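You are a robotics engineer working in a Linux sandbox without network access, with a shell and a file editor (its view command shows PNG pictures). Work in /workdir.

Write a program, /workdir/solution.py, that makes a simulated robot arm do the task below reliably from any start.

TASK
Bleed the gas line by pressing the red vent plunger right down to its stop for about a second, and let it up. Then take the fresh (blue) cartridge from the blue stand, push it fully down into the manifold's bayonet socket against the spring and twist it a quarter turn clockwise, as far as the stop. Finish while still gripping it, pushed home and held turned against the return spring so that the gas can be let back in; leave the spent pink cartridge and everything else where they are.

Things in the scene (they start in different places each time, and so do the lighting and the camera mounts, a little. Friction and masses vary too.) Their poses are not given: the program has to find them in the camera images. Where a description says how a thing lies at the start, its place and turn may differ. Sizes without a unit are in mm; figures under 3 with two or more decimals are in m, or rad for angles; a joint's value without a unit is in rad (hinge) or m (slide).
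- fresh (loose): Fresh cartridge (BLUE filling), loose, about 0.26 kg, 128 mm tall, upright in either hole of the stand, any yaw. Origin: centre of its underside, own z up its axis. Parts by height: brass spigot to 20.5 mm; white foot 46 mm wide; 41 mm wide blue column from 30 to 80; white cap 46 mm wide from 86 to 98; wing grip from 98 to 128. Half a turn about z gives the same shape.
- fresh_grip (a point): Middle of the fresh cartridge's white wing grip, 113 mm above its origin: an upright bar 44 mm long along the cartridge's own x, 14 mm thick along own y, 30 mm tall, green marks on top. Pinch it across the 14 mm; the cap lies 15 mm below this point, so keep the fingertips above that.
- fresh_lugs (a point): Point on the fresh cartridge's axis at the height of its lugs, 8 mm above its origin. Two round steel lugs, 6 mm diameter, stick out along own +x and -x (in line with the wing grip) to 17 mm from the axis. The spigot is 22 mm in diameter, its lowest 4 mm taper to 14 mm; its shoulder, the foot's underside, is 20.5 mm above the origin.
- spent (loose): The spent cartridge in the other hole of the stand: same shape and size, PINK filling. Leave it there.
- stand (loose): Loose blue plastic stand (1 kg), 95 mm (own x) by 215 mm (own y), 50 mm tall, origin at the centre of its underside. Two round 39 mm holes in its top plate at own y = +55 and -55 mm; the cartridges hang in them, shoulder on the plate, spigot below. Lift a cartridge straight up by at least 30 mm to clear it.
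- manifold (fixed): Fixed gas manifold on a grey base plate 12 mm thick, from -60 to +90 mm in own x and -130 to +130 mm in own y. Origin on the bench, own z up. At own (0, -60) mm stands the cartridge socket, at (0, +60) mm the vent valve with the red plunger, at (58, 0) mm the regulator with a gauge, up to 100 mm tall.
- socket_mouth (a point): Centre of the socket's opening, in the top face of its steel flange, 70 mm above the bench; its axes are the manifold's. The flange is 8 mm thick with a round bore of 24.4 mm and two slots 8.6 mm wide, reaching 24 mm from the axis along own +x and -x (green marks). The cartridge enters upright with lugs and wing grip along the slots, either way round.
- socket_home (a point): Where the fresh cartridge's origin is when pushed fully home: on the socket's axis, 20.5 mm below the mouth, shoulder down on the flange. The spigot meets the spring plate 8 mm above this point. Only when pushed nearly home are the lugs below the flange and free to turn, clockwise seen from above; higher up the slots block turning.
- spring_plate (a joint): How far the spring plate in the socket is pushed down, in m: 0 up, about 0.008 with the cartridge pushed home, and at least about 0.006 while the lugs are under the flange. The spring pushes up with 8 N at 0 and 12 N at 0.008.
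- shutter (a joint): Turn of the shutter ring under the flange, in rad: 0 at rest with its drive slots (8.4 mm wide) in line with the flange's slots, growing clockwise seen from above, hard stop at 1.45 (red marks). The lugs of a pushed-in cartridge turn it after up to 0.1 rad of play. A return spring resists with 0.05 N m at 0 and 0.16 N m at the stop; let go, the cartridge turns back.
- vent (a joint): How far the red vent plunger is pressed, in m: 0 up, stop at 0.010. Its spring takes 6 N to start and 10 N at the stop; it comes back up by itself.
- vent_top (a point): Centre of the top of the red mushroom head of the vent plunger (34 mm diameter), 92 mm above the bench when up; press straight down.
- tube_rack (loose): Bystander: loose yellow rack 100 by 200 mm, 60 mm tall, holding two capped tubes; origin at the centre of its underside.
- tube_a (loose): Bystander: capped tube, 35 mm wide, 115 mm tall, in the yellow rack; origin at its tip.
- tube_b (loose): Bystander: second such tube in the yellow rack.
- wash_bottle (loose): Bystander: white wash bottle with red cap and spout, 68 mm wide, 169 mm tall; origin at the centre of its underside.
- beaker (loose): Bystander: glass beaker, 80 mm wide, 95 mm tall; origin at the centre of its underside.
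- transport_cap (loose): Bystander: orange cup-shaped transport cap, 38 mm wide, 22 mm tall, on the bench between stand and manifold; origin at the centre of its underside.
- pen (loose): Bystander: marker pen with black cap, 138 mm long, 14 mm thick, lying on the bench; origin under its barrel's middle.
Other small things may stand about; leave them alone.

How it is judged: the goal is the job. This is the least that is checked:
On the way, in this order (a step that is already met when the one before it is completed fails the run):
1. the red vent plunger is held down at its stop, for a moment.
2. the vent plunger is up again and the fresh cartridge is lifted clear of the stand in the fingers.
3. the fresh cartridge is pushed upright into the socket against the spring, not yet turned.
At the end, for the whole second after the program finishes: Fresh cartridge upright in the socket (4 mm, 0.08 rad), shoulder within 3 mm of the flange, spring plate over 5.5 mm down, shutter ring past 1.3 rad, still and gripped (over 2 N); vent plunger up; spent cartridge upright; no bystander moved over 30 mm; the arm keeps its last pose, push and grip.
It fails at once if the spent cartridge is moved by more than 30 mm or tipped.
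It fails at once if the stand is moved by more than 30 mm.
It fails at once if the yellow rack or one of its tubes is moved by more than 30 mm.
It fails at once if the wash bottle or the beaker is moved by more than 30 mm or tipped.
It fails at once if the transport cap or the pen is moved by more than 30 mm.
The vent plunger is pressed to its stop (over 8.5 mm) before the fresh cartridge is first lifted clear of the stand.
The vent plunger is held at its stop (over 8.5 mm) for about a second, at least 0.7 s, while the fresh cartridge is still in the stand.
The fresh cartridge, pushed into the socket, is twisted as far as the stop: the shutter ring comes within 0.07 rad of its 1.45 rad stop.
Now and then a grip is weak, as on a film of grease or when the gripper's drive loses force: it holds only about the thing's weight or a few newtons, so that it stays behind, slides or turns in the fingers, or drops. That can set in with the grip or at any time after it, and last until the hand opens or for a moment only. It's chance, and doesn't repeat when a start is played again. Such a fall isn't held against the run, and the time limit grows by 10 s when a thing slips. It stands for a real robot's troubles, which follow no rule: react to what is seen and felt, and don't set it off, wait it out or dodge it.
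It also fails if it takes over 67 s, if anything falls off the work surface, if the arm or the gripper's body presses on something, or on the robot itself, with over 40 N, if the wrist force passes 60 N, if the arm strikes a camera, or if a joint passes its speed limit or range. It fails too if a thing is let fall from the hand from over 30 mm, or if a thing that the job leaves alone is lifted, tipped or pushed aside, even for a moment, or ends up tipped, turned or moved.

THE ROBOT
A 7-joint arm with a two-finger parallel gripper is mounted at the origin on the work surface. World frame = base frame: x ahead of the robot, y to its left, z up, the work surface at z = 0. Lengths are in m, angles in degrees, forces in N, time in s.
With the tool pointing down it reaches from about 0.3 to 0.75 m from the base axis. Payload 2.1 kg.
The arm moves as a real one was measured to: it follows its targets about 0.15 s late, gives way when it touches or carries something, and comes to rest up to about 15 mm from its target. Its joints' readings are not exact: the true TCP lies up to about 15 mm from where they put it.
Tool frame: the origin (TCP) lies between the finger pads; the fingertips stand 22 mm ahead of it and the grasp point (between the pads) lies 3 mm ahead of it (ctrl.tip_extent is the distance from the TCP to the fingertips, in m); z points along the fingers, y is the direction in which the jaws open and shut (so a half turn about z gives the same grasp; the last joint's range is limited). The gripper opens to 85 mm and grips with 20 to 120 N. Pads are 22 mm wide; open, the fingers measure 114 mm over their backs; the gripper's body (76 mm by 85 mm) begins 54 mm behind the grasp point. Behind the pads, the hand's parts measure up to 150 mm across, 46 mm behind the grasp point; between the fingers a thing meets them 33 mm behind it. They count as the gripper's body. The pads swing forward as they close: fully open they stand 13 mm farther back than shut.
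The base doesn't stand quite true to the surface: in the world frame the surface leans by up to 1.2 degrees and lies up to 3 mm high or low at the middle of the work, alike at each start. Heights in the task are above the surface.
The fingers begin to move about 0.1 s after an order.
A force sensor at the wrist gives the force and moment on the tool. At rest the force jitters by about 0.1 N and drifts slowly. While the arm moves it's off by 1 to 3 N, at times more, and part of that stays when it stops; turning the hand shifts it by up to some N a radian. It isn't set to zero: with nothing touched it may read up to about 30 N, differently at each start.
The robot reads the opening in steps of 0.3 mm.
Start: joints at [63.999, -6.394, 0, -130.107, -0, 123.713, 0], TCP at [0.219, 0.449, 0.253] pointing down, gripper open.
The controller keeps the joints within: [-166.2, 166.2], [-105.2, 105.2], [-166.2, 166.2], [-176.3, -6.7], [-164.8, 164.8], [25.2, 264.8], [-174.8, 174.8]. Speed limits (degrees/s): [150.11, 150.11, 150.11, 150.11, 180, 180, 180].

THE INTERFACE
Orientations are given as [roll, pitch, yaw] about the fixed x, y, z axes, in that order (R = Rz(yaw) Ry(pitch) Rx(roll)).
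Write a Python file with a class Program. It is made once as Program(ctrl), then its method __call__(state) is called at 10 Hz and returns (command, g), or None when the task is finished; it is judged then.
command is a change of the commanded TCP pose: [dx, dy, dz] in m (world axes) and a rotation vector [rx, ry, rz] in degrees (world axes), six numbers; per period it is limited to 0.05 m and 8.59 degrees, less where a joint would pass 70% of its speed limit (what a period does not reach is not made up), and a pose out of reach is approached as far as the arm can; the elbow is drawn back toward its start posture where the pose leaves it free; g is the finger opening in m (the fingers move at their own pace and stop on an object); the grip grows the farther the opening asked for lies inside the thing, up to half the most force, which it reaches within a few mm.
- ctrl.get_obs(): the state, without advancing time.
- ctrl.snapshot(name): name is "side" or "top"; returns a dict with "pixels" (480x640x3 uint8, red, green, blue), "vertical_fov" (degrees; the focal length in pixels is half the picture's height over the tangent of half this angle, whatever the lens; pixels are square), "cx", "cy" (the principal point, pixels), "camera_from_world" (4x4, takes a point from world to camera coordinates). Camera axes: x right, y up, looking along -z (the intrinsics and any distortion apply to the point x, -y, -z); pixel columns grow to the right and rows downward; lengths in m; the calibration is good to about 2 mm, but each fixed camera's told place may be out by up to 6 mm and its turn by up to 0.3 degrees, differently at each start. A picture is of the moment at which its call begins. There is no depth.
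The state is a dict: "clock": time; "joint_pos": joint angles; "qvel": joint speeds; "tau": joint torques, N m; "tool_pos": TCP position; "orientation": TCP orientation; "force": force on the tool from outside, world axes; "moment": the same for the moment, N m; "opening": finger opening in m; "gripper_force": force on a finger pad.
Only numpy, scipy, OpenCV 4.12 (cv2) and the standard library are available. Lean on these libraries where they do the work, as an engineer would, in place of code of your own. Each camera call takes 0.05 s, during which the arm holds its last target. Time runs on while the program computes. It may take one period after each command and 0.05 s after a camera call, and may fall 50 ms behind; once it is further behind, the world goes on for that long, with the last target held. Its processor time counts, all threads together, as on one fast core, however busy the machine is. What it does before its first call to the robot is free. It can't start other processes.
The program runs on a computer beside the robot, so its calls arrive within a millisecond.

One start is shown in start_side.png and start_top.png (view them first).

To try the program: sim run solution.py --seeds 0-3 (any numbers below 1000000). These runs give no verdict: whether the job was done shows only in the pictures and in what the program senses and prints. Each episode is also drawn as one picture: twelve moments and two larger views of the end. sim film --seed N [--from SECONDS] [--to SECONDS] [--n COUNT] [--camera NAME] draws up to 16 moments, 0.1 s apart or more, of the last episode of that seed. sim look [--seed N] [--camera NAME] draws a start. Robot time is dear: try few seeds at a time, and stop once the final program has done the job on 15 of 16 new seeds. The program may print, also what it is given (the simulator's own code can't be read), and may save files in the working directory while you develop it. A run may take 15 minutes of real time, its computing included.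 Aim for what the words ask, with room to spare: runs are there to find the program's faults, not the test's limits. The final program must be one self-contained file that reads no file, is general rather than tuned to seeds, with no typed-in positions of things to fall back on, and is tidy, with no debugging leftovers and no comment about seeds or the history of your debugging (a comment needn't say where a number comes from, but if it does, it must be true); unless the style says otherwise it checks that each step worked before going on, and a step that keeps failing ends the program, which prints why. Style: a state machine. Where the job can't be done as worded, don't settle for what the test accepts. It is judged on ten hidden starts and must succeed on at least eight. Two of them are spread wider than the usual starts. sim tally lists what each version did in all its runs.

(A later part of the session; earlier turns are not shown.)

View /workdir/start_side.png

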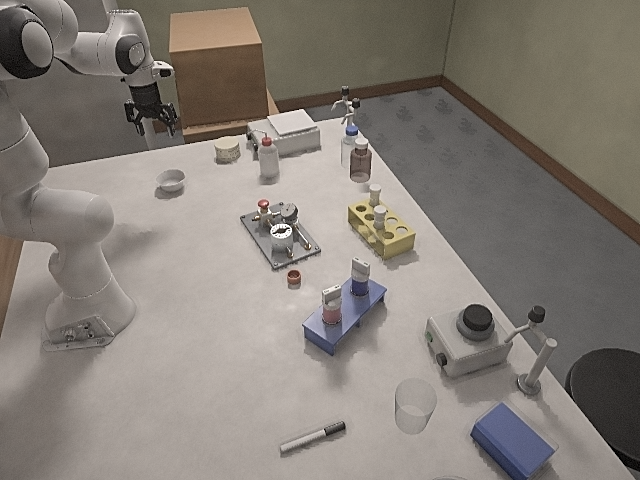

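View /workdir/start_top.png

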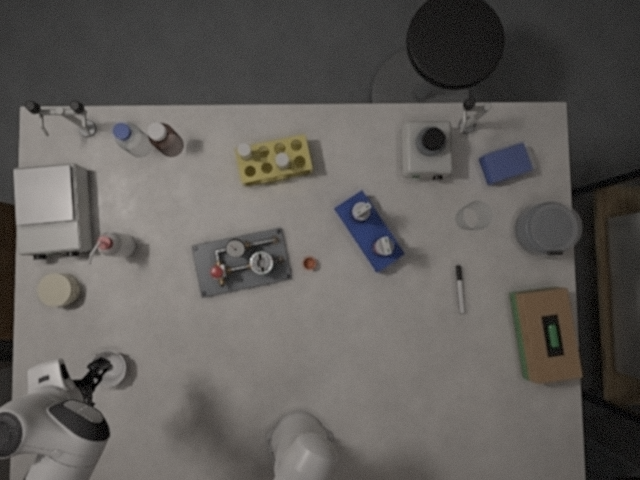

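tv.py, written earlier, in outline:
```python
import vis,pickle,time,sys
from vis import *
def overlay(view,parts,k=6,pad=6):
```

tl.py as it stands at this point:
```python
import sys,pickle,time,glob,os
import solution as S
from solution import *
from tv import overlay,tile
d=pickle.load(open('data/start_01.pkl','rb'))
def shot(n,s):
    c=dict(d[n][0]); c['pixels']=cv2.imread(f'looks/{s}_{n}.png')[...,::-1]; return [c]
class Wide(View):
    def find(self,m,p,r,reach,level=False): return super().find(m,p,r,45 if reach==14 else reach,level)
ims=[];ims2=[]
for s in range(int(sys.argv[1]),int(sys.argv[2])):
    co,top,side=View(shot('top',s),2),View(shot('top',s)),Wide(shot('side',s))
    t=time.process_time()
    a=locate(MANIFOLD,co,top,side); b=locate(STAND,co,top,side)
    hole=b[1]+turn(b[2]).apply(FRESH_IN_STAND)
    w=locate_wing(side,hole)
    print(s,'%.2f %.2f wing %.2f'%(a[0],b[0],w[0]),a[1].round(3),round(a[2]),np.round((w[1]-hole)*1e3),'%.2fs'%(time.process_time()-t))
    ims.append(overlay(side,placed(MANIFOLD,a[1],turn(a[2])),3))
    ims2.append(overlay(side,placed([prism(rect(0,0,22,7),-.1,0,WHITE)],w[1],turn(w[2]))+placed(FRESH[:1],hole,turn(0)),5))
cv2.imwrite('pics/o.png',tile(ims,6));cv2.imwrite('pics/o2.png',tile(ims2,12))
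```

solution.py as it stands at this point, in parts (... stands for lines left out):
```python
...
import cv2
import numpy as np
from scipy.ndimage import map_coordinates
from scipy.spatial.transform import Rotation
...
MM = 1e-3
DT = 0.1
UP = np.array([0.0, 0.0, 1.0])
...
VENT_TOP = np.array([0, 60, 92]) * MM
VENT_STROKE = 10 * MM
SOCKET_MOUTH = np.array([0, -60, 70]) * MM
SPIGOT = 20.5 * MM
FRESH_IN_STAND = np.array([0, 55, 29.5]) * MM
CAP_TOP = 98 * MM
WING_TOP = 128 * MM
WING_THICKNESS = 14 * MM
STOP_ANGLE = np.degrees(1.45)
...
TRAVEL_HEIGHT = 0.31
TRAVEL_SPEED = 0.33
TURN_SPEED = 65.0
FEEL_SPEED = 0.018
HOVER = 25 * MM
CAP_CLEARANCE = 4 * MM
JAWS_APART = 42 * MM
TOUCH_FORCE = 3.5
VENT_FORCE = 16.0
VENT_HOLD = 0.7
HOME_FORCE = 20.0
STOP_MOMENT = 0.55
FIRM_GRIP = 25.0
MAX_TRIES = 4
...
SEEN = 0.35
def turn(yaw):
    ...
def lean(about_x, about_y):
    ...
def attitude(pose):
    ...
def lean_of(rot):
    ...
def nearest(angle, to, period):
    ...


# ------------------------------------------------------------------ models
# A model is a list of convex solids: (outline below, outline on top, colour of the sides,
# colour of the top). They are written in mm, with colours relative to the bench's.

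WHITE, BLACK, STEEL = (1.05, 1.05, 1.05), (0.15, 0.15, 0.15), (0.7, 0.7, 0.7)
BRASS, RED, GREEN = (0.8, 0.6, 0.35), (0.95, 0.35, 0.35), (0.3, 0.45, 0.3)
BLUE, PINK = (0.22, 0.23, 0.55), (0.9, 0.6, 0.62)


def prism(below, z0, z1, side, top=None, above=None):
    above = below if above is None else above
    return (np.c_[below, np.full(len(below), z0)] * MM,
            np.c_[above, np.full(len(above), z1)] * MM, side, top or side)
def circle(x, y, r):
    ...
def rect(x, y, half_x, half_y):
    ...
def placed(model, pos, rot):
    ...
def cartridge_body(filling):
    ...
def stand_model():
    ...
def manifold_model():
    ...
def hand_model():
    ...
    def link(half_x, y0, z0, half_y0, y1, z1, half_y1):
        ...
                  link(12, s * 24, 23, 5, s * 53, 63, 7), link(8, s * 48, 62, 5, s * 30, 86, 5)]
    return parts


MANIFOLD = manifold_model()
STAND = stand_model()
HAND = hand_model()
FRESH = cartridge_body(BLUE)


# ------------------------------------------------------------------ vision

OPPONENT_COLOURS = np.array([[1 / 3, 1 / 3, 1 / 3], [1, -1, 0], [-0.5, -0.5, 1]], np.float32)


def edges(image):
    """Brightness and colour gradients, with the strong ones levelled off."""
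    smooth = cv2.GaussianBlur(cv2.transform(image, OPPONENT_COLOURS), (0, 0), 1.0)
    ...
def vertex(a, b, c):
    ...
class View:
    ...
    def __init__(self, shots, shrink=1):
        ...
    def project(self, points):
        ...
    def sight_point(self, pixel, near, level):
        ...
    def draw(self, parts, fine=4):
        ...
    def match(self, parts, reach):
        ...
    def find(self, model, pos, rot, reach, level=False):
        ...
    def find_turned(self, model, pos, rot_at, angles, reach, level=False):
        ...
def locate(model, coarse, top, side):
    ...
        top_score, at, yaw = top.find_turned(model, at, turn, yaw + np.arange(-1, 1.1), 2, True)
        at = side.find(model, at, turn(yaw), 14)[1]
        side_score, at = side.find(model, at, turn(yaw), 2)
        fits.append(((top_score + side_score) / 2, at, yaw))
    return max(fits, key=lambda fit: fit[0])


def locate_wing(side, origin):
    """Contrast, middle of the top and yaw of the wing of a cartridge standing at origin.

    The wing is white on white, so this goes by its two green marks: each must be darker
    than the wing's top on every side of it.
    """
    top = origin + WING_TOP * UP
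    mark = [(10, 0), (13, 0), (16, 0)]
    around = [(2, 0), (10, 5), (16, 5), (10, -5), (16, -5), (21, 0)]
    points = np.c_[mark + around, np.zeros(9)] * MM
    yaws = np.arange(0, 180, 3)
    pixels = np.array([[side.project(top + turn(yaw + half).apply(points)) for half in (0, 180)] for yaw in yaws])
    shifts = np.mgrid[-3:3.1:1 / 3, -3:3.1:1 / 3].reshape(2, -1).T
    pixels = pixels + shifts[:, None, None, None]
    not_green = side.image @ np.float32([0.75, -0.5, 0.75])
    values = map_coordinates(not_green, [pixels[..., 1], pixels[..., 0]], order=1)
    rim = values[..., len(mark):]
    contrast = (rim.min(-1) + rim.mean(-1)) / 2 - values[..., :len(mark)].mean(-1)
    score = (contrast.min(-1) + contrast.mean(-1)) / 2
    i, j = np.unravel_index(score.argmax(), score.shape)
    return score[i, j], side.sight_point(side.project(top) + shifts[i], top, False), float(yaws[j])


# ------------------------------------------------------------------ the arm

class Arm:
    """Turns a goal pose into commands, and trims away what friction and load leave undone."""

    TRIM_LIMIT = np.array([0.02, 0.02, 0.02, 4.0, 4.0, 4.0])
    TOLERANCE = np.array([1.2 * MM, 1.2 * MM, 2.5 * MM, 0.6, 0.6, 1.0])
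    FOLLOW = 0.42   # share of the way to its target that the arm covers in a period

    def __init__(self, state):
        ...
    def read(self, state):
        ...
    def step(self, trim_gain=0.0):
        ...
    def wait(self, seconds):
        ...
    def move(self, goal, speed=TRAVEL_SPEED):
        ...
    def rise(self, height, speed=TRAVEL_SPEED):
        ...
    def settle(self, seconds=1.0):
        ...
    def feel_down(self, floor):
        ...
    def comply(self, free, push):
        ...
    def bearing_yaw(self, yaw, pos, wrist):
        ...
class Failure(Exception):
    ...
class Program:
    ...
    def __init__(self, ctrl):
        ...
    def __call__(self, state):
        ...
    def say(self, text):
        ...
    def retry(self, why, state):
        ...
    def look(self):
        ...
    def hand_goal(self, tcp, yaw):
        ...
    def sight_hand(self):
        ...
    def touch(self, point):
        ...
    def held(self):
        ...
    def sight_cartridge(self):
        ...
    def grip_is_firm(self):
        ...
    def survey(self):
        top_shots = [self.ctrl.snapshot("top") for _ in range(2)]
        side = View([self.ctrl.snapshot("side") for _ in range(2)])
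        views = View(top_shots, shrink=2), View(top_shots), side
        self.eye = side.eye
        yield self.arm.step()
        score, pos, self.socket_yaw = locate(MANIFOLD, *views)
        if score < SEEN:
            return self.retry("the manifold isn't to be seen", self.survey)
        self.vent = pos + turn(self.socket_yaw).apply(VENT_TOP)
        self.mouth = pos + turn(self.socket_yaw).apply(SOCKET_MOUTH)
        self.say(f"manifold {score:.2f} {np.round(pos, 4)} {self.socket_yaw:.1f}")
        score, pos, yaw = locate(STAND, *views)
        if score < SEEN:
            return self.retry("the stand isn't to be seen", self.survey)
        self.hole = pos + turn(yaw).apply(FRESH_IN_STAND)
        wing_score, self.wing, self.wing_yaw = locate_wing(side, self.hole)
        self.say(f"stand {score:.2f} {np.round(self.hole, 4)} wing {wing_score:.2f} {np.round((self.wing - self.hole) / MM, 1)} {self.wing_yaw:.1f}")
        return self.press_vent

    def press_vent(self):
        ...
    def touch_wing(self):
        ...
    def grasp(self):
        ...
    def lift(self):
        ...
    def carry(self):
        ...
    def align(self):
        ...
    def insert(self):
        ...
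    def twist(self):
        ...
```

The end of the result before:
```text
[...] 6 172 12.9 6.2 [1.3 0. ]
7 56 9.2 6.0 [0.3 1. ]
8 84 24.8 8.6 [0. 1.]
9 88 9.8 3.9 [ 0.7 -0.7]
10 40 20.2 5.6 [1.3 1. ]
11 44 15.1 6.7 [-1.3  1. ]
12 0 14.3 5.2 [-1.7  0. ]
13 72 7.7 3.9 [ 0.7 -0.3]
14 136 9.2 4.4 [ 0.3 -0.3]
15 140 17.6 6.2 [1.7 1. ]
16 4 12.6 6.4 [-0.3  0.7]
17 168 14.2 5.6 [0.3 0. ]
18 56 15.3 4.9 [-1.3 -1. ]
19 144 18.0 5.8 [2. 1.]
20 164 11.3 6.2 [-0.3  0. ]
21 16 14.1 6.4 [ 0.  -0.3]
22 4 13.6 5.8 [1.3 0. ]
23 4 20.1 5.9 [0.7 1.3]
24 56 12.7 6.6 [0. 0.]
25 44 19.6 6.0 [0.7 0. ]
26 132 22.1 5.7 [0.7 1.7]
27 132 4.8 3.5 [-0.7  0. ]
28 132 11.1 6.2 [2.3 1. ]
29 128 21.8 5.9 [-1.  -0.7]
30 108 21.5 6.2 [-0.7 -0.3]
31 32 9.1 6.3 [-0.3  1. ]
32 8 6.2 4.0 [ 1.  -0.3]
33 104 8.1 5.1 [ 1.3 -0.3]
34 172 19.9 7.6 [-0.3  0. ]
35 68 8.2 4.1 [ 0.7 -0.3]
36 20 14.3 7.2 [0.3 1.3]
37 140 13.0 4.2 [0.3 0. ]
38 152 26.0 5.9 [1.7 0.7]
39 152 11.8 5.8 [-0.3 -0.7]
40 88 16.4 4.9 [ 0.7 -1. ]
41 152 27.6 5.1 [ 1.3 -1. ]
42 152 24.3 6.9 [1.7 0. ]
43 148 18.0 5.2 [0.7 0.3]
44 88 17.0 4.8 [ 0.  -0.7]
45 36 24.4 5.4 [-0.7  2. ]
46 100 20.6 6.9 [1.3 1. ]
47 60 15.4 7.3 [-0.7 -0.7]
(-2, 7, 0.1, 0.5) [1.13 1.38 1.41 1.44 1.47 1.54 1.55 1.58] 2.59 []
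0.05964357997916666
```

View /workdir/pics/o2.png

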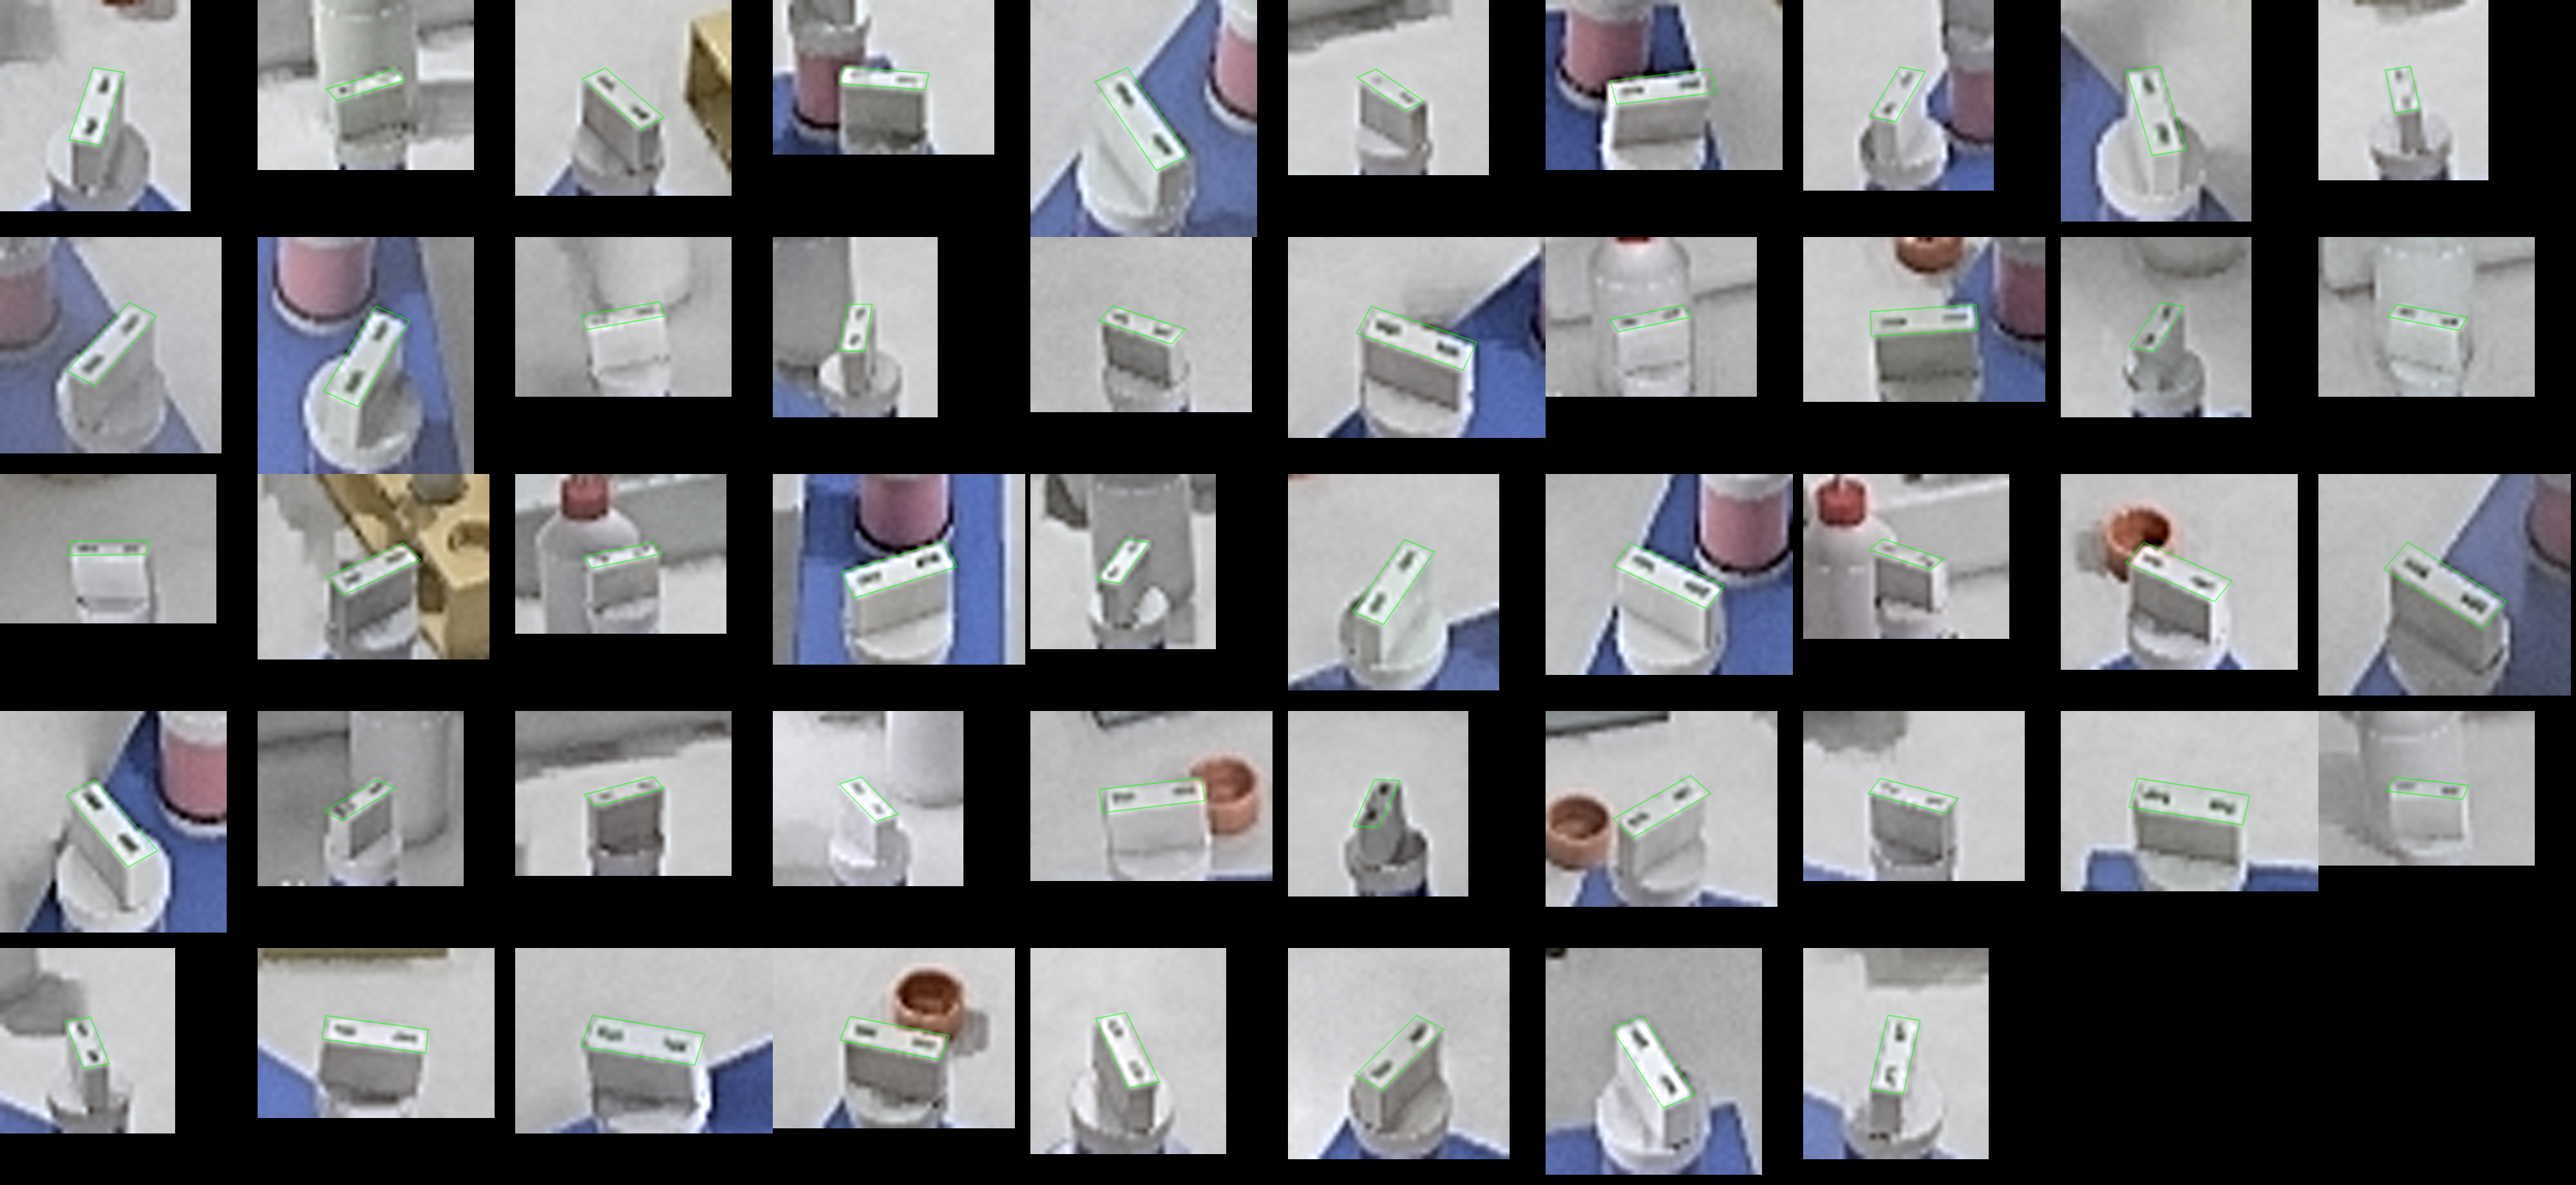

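```bash
cd /workdir; python3 - <<'E'
s=open('solution.py').read()
a=s.index('def locate_wing'); b=s.index('# ------------------------------------------------------------------ the arm')
s=s[:a]+'''def locate_wing(side, origin):
    """Middle of the top, and yaw, of the wing of a cartridge standing near origin.

    The wing is white on white, so this goes by its green marks: the picture is fitted with a
    free shade for each face, and the pose wins in which the marks stand out most from the misfit.
    """
    top = origin + WING_TOP * UP
    not_green = cv2.GaussianBlur(side.image @ np.float32([1.75, -2.5, 1.75]), (0, 0), 0.5)
    shifts = np.mgrid[-3:3.1:1 / 3, -3:3.1:1 / 3].reshape(2, -1)
    fits = []
    for yaw in range(0, 180, 4):
        drawing, corner = side.draw(placed(WING_FACES, top, turn(yaw)))
        drawing = cv2.GaussianBlur(drawing, (0, 0), 0.5)
        v, u = np.nonzero(drawing[..., 0] < 0.1)
        outside, marks, sides = drawing[v, u].T
        faces = np.c_[marks - outside, sides - outside, outside, np.ones(len(v))]
        seen = map_coordinates(not_green, [v[:, None] + corner[1] + shifts[1],
                                           u[:, None] + corner[0] + shifts[0]], order=1)
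        solve = np.linalg.pinv(faces)
        shades = solve @ seen
        misfit = np.mean((seen - faces @ shades) ** 2, 0) + 0.02 ** 2
        score = -shades[0] / np.sqrt(misfit * (solve[0] ** 2).sum() + 1e-12)
        fits.append((score.max(), shifts[:, score.argmax()], yaw))
    _, shift, yaw = max(fits, key=lambda fit: fit[0])
    return side.sight_point(side.project(top) + shift, top, False), yaw


'''+s[b:]
s=s.replace("FRESH = cartridge_body(BLUE)\n","""FRESH = cartridge_body(BLUE)
# The top of the wing, with one colour channel for its marks and another for its sides.
WING_FACES = [prism(rect(0, 0, 22, 7), -7, 0, (0, 0, 1), (0, 0, 0)),
              prism(rect(-13, 0, 5, 2), 0, 0.2, (0, 1, 0)), prism(rect(13, 0, 5, 2), 0, 0.2, (0, 1, 0))]
""")
s=s.replace("wing_score, self.wing","self.wing").replace("wing {wing_score:.2f}","wing")
s=s.replace("BRASS, RED, GREEN = (0.8, 0.6, 0.35), (0.95, 0.35, 0.35), (0.3, 0.45, 0.3)\nBLUE, PINK = (","RED, BLUE, PINK = (0.95, 0.35, 0.35), (")
open('solution.py','w').write(s)
E
cat > logtail.py <<'E'

import pickle as _p
class _Ctrl:
    def __init__(s,c,owner): s.c=c; s.o=owner; s.tip_extent=c.tip_extent; s.shots=[]
    def get_obs(s): return s.c.get_obs()
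    def snapshot(s,n):
        st=s.c.get_obs(); d=s.c.snapshot(n)
        s.shots.append(dict(d,cam=n,st=st,state=s.o.state.__name__,offset=s.o.offset.copy(),slant=s.o.slant)); return d
_Base=Program
class Program(_Base):
    def __init__(s,c):
        super().__init__(_Ctrl(c,s)); s.log=[]
    def __call__(s,st):
        r=super().__call__(st); a=s.arm
        s.log.append(dict(st,pose=a.pose.copy(),goal=a.goal.copy(),trim=a.trim.copy(),jaws=a.jaws,state=s.state.__name__ if s.state else ''))
        if r is None:
            n='data/run_%d.pkl'%int(abs(s.log[0]['force'][0])*1e6)
            _p.dump((s.log,s.ctrl.shots,{k:v for k,v in vars(s).items() if isinstance(v,(np.ndarray,float,int))}),open(n,'wb')); print(n)
        return r
E
cat > dev.sh <<'E'
cat solution.py ${2:-} logtail.py > dev.py; sim run dev.py --seeds $1
E
sh dev.sh 0-1
```

```text
seed 0: ran (39.45 s, 0.7 s of it while the program computed)
  peaks (forces smoothed over 0.04 s; joint_speed as a share of its limit): {'wrist_N': 19.55, 'joint_speed': 0.44}
  printed:
      0.3 s  manifold 0.69 [ 0.4428  0.1034 -0.0009] 339.8
      0.3 s  stand 0.67 [ 0.5082 -0.1867  0.0289] wing [  0.9   0.3 128.5] 60.0
      0.3 s  press_vent
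      4.3 s  hand 0.81 [-6.6  1.5  0.8] slant 1.1 err [-1.7 -2.2 -2.5 -1.   0.9 -0.5]
      5.3 s  hand 0.81 [-7.4  1.4  0.5] slant 1.8 err [ 0.1 -0.5  0.7 -0.3  0.2 -0.1]
      6.3 s  touch: offset [-5.9 12.  -7.4] miss [ 0.8 10.5]
      6.8 s  the fingertips missed the middle of the vent plunger
      6.8 s  press_vent
      7.6 s  hand 0.82 [-5.  12.2 -6.9] slant 1.4 err [ 7.5  4.7 -4.6  1.  -1.  -0.2]
      8.8 s  hand 0.82 [-5.4 12.2 -7. ] slant 1.6 err [-0.4  0.4 -1.   0.2  0.1  0.2]
     10.5 s  touch: offset [-5.3 12.9 -7.4] miss [1.1 0.8]
     12.2 s  stroke 10.0
     13.2 s  touch_wing
     16.7 s  hand 0.72 [ 0.9 11.1 -7.3] slant 0.6 err [ 4.3 -0.4  2.1 -0.7  0.4 -1.2]
     18.1 s  hand 0.74 [ 1.5 11.  -7.3] slant 0.2 err [-1.4 -0.2 -1.4  0.2  0.4  0.2]
     19.6 s  touch: offset [ 1.4 10.5 -6.8] miss [ 1.2 -1. ]
     20.0 s  grasp
     24.3 s  hang [   0.     0.  -124.2] grip 60 12.9
     24.3 s  lift
     25.6 s  cartridge 0.60 [-0.9  2.2  1.6] tilt -0.6 grip 59 12.9
     25.6 s  carry
     29.4 s  align
     29.4 s  cartridge 0.50 [ 0.1 -0.4 -0.4] tilt 3.8 grip 59 12.9
     29.4 s  level [ 0.1 -0.8 -0. ] to mouth [-2.  -4.5 36.5]
     30.9 s  cartridge 0.54 [-0.   0.5  0.5] tilt 3.9 grip 59 12.9
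     30.9 s  level [0.1 1.  0. ] to mouth [ 2.2 -0.5 15.9]
     31.9 s  insert
     33.4 s  contact at [ -0.7   1.4 -12.1]
     34.5 s  stall at [ -0.2   2.1 -19.8]
     34.5 s  cartridge 0.53 [-0.3 -4.1 -4.5] tilt 3.3 grip 61 12.9
     34.5 s  twist
     38.1 s  turned 90.6 moment 0.86 force [-2.9  1.4 19.8]
     38.1 s  cartridge 0.51 [ 1.7 -3.4 -3.5] tilt 2.0 grip 62 12.9
    data/run_2569102.pkl
seed 1: ran (40.77 s, 0.77 s of it while the program computed)
  peaks (forces smoothed over 0.04 s; joint_speed as a share of its limit): {'wrist_N': 18.39, 'joint_speed': 0.34}
  printed:
      0.3 s  manifold 0.76 [ 0.5656 -0.3057 -0.0054] 18.0
      0.3 s  stand 0.62 [0.5947 0.3089 0.0236] wing [  1.   -0.3 127.9] 8.0
      0.3 s  press_vent
      6.2 s  hand 0.76 [ 0.1 -0.1 -0. ] slant 0.3 err [-2.1  0.4 -4.3  0.4  1.2 -0.6]
      7.4 s  hand 0.75 [-0.  0.  0.] slant 0.4 err [ 0.7 -0.6 -0.1 -0.1 -0.2  0.9]
      8.4 s  touch: offset [  3.5   9.  -12. ] miss [ 1.  10.3]
      8.9 s  the fingertips missed the middle of the vent plunger
      8.9 s  press_vent
      9.7 s  hand 0.79 [  4.1   9.6 -11.3] slant 0.2 err [ 7.5 -2.7  2.2 -1.  -1.9 -0.5]
     10.7 s  hand 0.76 [  3.7   9.7 -11.4] slant 0.5 err [-0.9  0.6  0.2 -0.1 -0.1 -0.2]
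     12.1 s  touch: offset [  3.9  10.  -11.9] miss [ 0.4 -0.1]
     14.1 s  stroke 10.2
     15.1 s  touch_wing
     19.6 s  hand 0.71 [ -4.   12.6 -10.8] slant 2.6 err [ 5.3 -4.5 -3.3 -1.1  0.6  0.6]
     20.9 s  hand 0.71 [ -3.8  12.5 -10.9] slant 2.4 err [-1.   0.6  0.6  0.1 -0.1 -0.2]
     22.5 s  touch: offset [ -3.1  15.3 -12.7] miss [1.2 2.8]
     22.9 s  grasp
     28.5 s  hang [   0.4   -0.  -123.5] grip 61 12.9
     28.5 s  lift
     29.8 s  cartridge 0.64 [1.4 0.  0.5] tilt -0.5 grip 61 12.9
     29.8 s  carry
     34.8 s  align
     34.8 s  cartridge 0.53 [4.2 2.1 2.7] tilt -2.2 grip 61 12.9
     34.8 s  level [ 5.2  3.8 -0. ] to mouth [ 8.2  7.5 34.5]
     36.4 s  cartridge 0.41 [ 4.3 -0.2  1.3] tilt -8.3 grip 61 12.9
     36.4 s  level [4.8 0.5 0. ] to mouth [ 6.7 -2.1 17.2]
     37.3 s  insert
     38.5 s  contact at [-1.2  1.2 -0.2]
     39.4 s  stall at [-1.   1.1 -0.8]
     39.4 s  cartridge 0.38 [0.2 1.4 0.9] tilt -12.0 grip 63 12.9
     39.4 s  giving up: blocked
    data/run_692061.pkl
seed 0 drawn, picture: /workdir/pics/film_5_0.png
seed 1 drawn, picture: /workdir/pics/film_5_1.png
2 run
```

```bash
cd /workdir; cat > vc.py <<'E'
import sys,pickle
from solution import *
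from tv import overlay,tile
ims=[]
for f in sys.argv[1:]:
    log,shots,V=pickle.load(open(f,'rb'))
    for s in shots:
        if s['state'] in ('survey','press_vent','touch_wing'): continue
        v=View([s]); u,w=v.project(s['st']['tool_pos']+s['offset']-[0,0,.06]).astype(int)
        c=cv2.resize(np.pad(s['pixels'],((60,60),(60,60),(0,0)))[w+10:w+110,u+25:u+95],None,fx=6,fy=6,interpolation=cv2.INTER_CUBIC)
        cv2.putText(c,s['state'],(5,20),0,.7,(255,0,0),2); ims.append(c)
cv2.imwrite('pics/o.png',tile(ims,5))
E
python3 vc.py data/run_2569102.pkl data/run_692061.pkl
cat > pl.py <<'E'
import sys,pickle,numpy as np
np.set_printoptions(precision=1,suppress=True,linewidth=220)
log,shots,V=pickle.load(open(sys.argv[1],'rb')); a,b=map(float,sys.argv[2:4]); k=np.array([1e3]*3+[1]*3); f0=None
for l in log:
    if a<=l['clock']<=b:
        if f0 is None: f0=l['force'];m0=l['moment']
        print('%.1f %-8s'%(l['clock'],l['state'][:8]),l['pose']*k,'e',(l['pose']-l['goal'])*k,'F',l['force']-f0,'M',np.round((l['moment']-m0)*100).astype(int),'%.1f %.0f'%(l['opening']*1e3,l['gripper_force']))
E
python3 pl.py data/run_2569102.pkl 31.8 40
```

View /workdir/pics/o.png

```text
31.9 align    [426.2  34.8 212.5   0.3  -1.5 -20.3] e [-1.1  0.9  1.8  0.3  0.1 -0.1] F [0. 0. 0.] M [0 0 0] 12.9 59
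31.9 insert   [426.   34.9 210.6   0.3  -1.5 -20.3] e [-1.2  1.   1.7  0.3  0.2 -0.1] F [-0.3 -0.5 -0.2] M [0 0 0] 12.9 59
32.0 insert   [426.3  34.9 209.5   0.3  -1.4 -20.3] e [-1.   1.   2.4  0.3  0.2 -0.1] F [ 0.  -0.3  0.1] M [ 0  0 -1] 12.9 59
32.1 insert   [426.7  34.7 208.9   0.3  -1.5 -20.3] e [-0.6  0.8  3.5  0.3  0.2 -0.1] F [-0.  -0.5  0.4] M [0 0 0] 12.9 59
32.2 insert   [427.   34.4 207.7   0.2  -1.5 -20.3] e [-0.3  0.5  4.1  0.2  0.1 -0.1] F [ 0.2 -0.4 -0.1] M [ 1 -1  0] 12.9 59
32.4 insert   [427.1  34.1 205.8   0.1  -1.6 -20.3] e [-0.1  0.1  4.   0.1  0.1 -0.1] F [-0.3 -0.6 -0.2] M [2 0 1] 12.9 59
32.5 insert   [427.2  33.8 203.7   0.1  -1.6 -20.2] e [-0.  -0.1  3.7  0.1  0.1 -0.1] F [-0.1 -0.5 -0.1] M [1 1 1] 12.9 59
32.5 insert   [427.4  33.7 201.7   0.   -1.6 -20.2] e [ 0.1 -0.2  3.6  0.   0.  -0. ] F [-0.  -0.6  0.1] M [1 0 1] 12.9 59
32.6 insert   [427.4  33.8 199.9  -0.   -1.6 -20.2] e [ 0.2 -0.2  3.6 -0.   0.  -0. ] F [ 0.2 -1.   0.1] M [ 0 -1  0] 12.9 59
32.8 insert   [427.4  34.1 198.3   0.   -1.6 -20.2] e [ 0.1  0.1  3.8  0.   0.  -0. ] F [-0.5  0.5  2.3] M [43 26  2] 12.9 59
32.9 insert   [427.2  35.  197.4   0.   -1.6 -20.2] e [-0.1  1.   4.6  0.   0.1  0. ] F [-1.1  0.3  1.8] M [38 28  1] 12.9 59
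33.0 insert   [426.7  35.3 195.7   0.   -1.6 -20.2] e [-0.6  1.3  4.8  0.   0.1  0. ] F [-0.3  0.2  0.4] M [32 15  2] 12.9 59
33.0 insert   [426.3  35.1 193.2   0.1  -1.5 -20.2] e [-1.   1.1  4.   0.1  0.1 -0. ] F [-0.4  0.8  0.2] M [46 19  1] 12.9 59
33.1 insert   [426.3  35.  190.9   0.1  -1.5 -20.2] e [-0.9  1.1  3.6  0.1  0.1 -0. ] F [-0.1  1.1  0.2] M [54 25  2] 12.9 59
33.2 insert   [426.4  35.  189.    0.2  -1.5 -20.2] e [-0.8  1.1  3.5  0.2  0.1 -0. ] F [-0.3  1.3  0.4] M [64 31  2] 12.9 59
33.4 insert   [426.8  35.  188.7   0.2  -1.5 -20.2] e [-0.5  1.   4.9  0.2  0.1 -0. ] F [-2.3  1.3  7. ] M [67 98  3] 12.9 60
33.5 insert   [426.8  35.  188.7   0.2  -1.6 -20.2] e [-0.5  1.   6.8  0.2  0.1 -0. ] F [-2.5  1.8  6.6] M [79 93  4] 12.9 60
33.5 insert   [426.8  35.  188.7   0.2  -1.6 -20.2] e [-0.4  1.   8.5  0.2  0.1 -0. ] F [-2.7  1.6  7.8] M [ 79 104   3] 12.9 60
33.6 insert   [426.8  35.  188.5   0.2  -1.6 -20.3] e [-0.3  1.  10.2  0.2  0.  -0.1] F [-2.6  1.8  8.6] M [ 83 107   3] 12.9 60
33.8 insert   [426.7  35.1 187.8   0.2  -1.7 -20.3] e [-0.3  1.1 11.2  0.2 -0.  -0.1] F [-2.7  1.6  8.8] M [ 85 106   4] 12.9 60
33.9 insert   [426.7  35.2 186.5   0.2  -1.7 -20.3] e [-0.3  1.2 11.7  0.2 -0.1 -0.1] F [-2.7  1.3 10.1] M [ 85 110   4] 12.9 60
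34.0 insert   [426.6  35.3 185.1   0.2  -1.8 -20.3] e [-0.1  1.2 12.2  0.2 -0.1 -0.1] F [-3.3  1.6 10.8] M [ 87 116   4] 12.9 60
34.0 insert   [426.6  35.4 183.8   0.2  -1.8 -20.3] e [ 0.1  1.3 12.7  0.2 -0.1 -0.1] F [-3.3  1.8 11.2] M [ 91 120   4] 12.9 60
34.1 insert   [426.6  35.5 182.6   0.2  -1.8 -20.3] e [ 0.2  1.3 13.3  0.2 -0.2 -0.1] F [-3.2  1.9 12. ] M [ 90 124   4] 12.9 60
34.2 insert   [426.5  35.5 181.4   0.2  -1.8 -20.3] e [ 0.4  1.3 13.9  0.2 -0.2 -0.1] F [-3.8  1.6 12.6] M [ 91 129   5] 12.9 61
34.4 insert   [426.6  35.7 181.    0.1  -1.9 -20.3] e [ 0.9  1.4 14.4  0.1 -0.2 -0.1] F [-4.5  1.9 16. ] M [ 83 169   4] 12.9 61
34.5 twist    [426.6  35.7 181.    0.1  -1.9 -20.3] e [ 1.4  1.4 14.9  0.1 -0.2  4.4] F [-5.   1.8 17.8] M [ 85 176   5] 12.9 61
34.6 twist    [426.6  35.8 180.9   0.1  -1.9 -20.3] e [ 2.   1.4 15.   0.1 -0.2  8.8] F [-5.   1.9 18.9] M [ 90 178   6] 12.9 62
34.7 twist    [426.8  35.9 180.9   0.1  -2.  -22.3] e [ 2.7  1.3 15.1  0.1 -0.3 11.4] F [-5.1  2.5 19.5] M [112 174  10] 12.9 62
34.8 twist    [426.9  36.  180.9   0.1  -2.  -25.7] e [ 3.4  1.2 14.9  0.1 -0.3 12.5] F [-5.4  2.5 20.4] M [ 88 183  20] 12.9 62
34.9 twist    [426.9  36.  180.9   0.1  -2.  -29.7] e [ 4.2  1.1 14.5  0.1 -0.3 13. ] F [-6.3  2.1 21.7] M [ 71 191  22] 12.9 62
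35.0 twist    [426.9  36.2 180.9   0.1  -2.  -34. ] e [ 4.9  1.3 14.1  0.1 -0.3 13.2] F [-5.8 -0.1 21.4] M [ 37 193  22] 12.9 62
35.1 twist    [426.8  36.3 181.    0.   -2.  -38.3] e [ 5.3  1.4 13.6  0.  -0.3 13.4] F [-4.7 -0.7 21.8] M [ 13 186  20] 12.9 62
35.2 twist    [426.6  36.3 181.   -0.   -2.  -42.7] e [ 5.6  1.4 13.4 -0.  -0.4 13.5] F [-5.   0.1 20.8] M [ 28 162  21] 12.9 62
35.3 twist    [426.3  36.3 181.   -0.1  -2.  -47.2] e [ 6.   1.4 13.  -0.1 -0.4 13.5] F [-5.8 -0.4 21.3] M [ 30 157  21] 12.9 62
35.4 twist    [426.1  36.3 181.   -0.2  -2.  -51.6] e [ 6.3  1.3 13.1 -0.2 -0.4 13.6] F [-4.9 -0.2 19.7] M [ 35 159  22] 12.9 62
35.5 twist    [425.7  36.2 181.1  -0.3  -2.  -56. ] e [ 6.4  1.3 13.1 -0.3 -0.4 13.7] F [-4.6 -0.5 20. ] M [ 44 138  22] 12.9 62
35.6 twist    [425.4  36.2 181.1  -0.4  -2.  -60.5] e [ 6.5  1.3 13.3 -0.4 -0.4 13.7] F [-4.2  0.  18.8] M [ 53 128  23] 12.9 62
35.7 twist    [425.2  36.2 181.1  -0.5  -2.  -64.9] e [ 6.7  1.3 13.5 -0.5 -0.4 13.8] F [-4.5  0.1 19. ] M [ 62 128  23] 12.9 62
35.8 twist    [425.   36.2 181.2  -0.6  -2.1 -69.4] e [ 6.8  1.3 13.7 -0.6 -0.4 13.8] F [-3.8  0.5 19.1] M [ 70 127  25] 12.9 62
35.9 twist    [424.8  36.3 181.2  -0.6  -2.1 -73.8] e [ 7.   1.4 13.7 -0.6 -0.4 13.9] F [-4.1  0.2 20. ] M [ 77 123  26] 12.9 62
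36.0 twist    [424.7  36.3 181.2  -0.7  -2.1 -78.2] e [ 7.1  1.4 13.6 -0.7 -0.4 14. ] F [-4.1  0.5 20.2] M [ 87 124  26] 12.9 62
36.1 twist    [424.5  36.4 181.2  -0.8  -2.1 -82.7] e [ 7.4  1.5 13.6 -0.8 -0.4 14. ] F [-4.3  0.5 19.9] M [ 98 123  27] 12.9 62
36.2 twist    [424.3  36.4 181.3  -0.9  -2.1 -87.1] e [ 7.7  1.5 13.7 -0.9 -0.5 14.1] F [-5.1  0.6 19.5] M [104 121  28] 12.9 62
36.3 twist    [424.1  36.5 181.3  -0.9  -2.1 -91.5] e [ 8.   1.6 13.8 -0.9 -0.5 10.7] F [-4.4  0.8 19.6] M [114 119  30] 12.9 62
36.4 twist    [423.9  36.6 181.3  -1.   -2.1 -95.9] e [ 8.2  1.6 14.  -1.  -0.5  7.3] F [-4.5  1.9 19.1] M [115 113  29] 12.9 62
36.5 twist    [423.7  36.6 181.3  -1.   -2.1 -98.8] e [ 8.3  1.6 14.1 -1.  -0.5  5.4] F [-3.8  0.9 19.3] M [114  93  29] 12.9 62
36.6 twist    [ 423.6   36.6  181.3   -1.    -2.1 -100.6] e [ 8.5  1.6 14.2 -1.  -0.5  4.6] F [-3.9  1.4 19.3] M [114  90  30] 12.9 62
36.7 twist    [ 423.5   36.6  181.4   -1.    -2.2 -101.9] e [ 8.7  1.6 14.2 -1.  -0.5  4.3] F [-4.1  1.1 19.7] M [118  88  30] 12.9 62
36.8 twist    [ 423.4   36.6  181.4   -1.    -2.2 -103. ] e [ 8.9  1.6 14.3 -1.  -0.5  4.2] F [-3.9  1.3 19.7] M [124  84  32] 12.9 62
36.9 twist    [ 423.3   36.5  181.4   -1.    -2.2 -104. ] e [ 9.   1.5 14.4 -1.  -0.6  4.2] F [-3.5  1.5 19.5] M [130  79  33] 12.9 62
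37.0 twist    [ 423.2   36.5  181.4   -1.    -2.2 -105.1] e [ 9.2  1.5 14.3 -1.  -0.6  4.1] F [-3.4  1.6 19.8] M [137  79  32] 12.9 62
37.1 twist    [ 423.1   36.5  181.4   -1.    -2.2 -106.1] e [ 9.3  1.5 14.4 -1.  -0.6  4.1] F [-3.6  1.6 19.8] M [147  76  33] 12.9 62
37.2 twist    [ 423.    36.5  181.4   -1.    -2.3 -107.1] e [ 9.5  1.5 14.4 -1.  -0.6  4.1] F [-3.5  1.4 19.6] M [150  74  34] 12.9 62
37.3 twist    [ 422.9   36.5  181.4   -1.    -2.3 -108.1] e [ 9.6  1.4 14.5 -1.  -0.6  4.1] F [-3.6  2.  19.4] M [156  72  40] 12.9 62
37.4 twist    [ 422.9   36.4  181.4   -1.    -2.3 -108.9] e [ 9.8  1.2 14.6 -1.  -0.7  4.3] F [-3.3  2.3 19.6] M [160  69  54] 12.9 62
37.5 twist    [ 422.8   36.4  181.4   -1.    -2.3 -109.7] e [ 9.7  1.2 14.6 -1.  -0.7  3.5] F [-3.2  2.  19.5] M [161  64  70] 12.9 62
37.6 twist    [ 422.8   36.5  181.4   -1.    -2.3 -110.3] e [ 9.7  1.3 14.6 -1.  -0.7  2.9] F [-3.5  2.  19.2] M [144  61  82] 12.9 62
37.7 twist    [ 422.7   36.5  181.4   -1.    -2.4 -110.7] e [ 9.7  1.3 14.6 -1.  -0.7  2.5] F [-3.4  1.5 19.5] M [136  60  85] 12.9 62
37.8 twist    [ 422.7   36.6  181.4   -1.    -2.4 -110.8] e [ 9.6  1.4 14.6 -1.  -0.7  2.4] F [-3.5  1.4 19.5] M [126  59  84] 12.9 62
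37.9 twist    [ 422.7   36.6  181.4   -1.    -2.4 -110.8] e [ 9.6  1.4 14.6 -1.  -0.7  2.3] F [-3.5  1.2 19.7] M [122  58  87] 12.9 62
38.0 twist    [ 422.7   36.6  181.4   -0.9   -2.4 -110.9] e [ 9.6  1.3 14.6 -0.9 -0.7  2.3] F [-3.2  1.2 19.3] M [116  56  87] 12.9 62
38.1          [ 422.7   36.5  181.4   -0.9   -2.4 -110.9] e [ 9.6  1.3 14.6 -0.9 -0.7  2.3] F [-3.2  1.  19.6] M [110  54  87] 12.9 62
```

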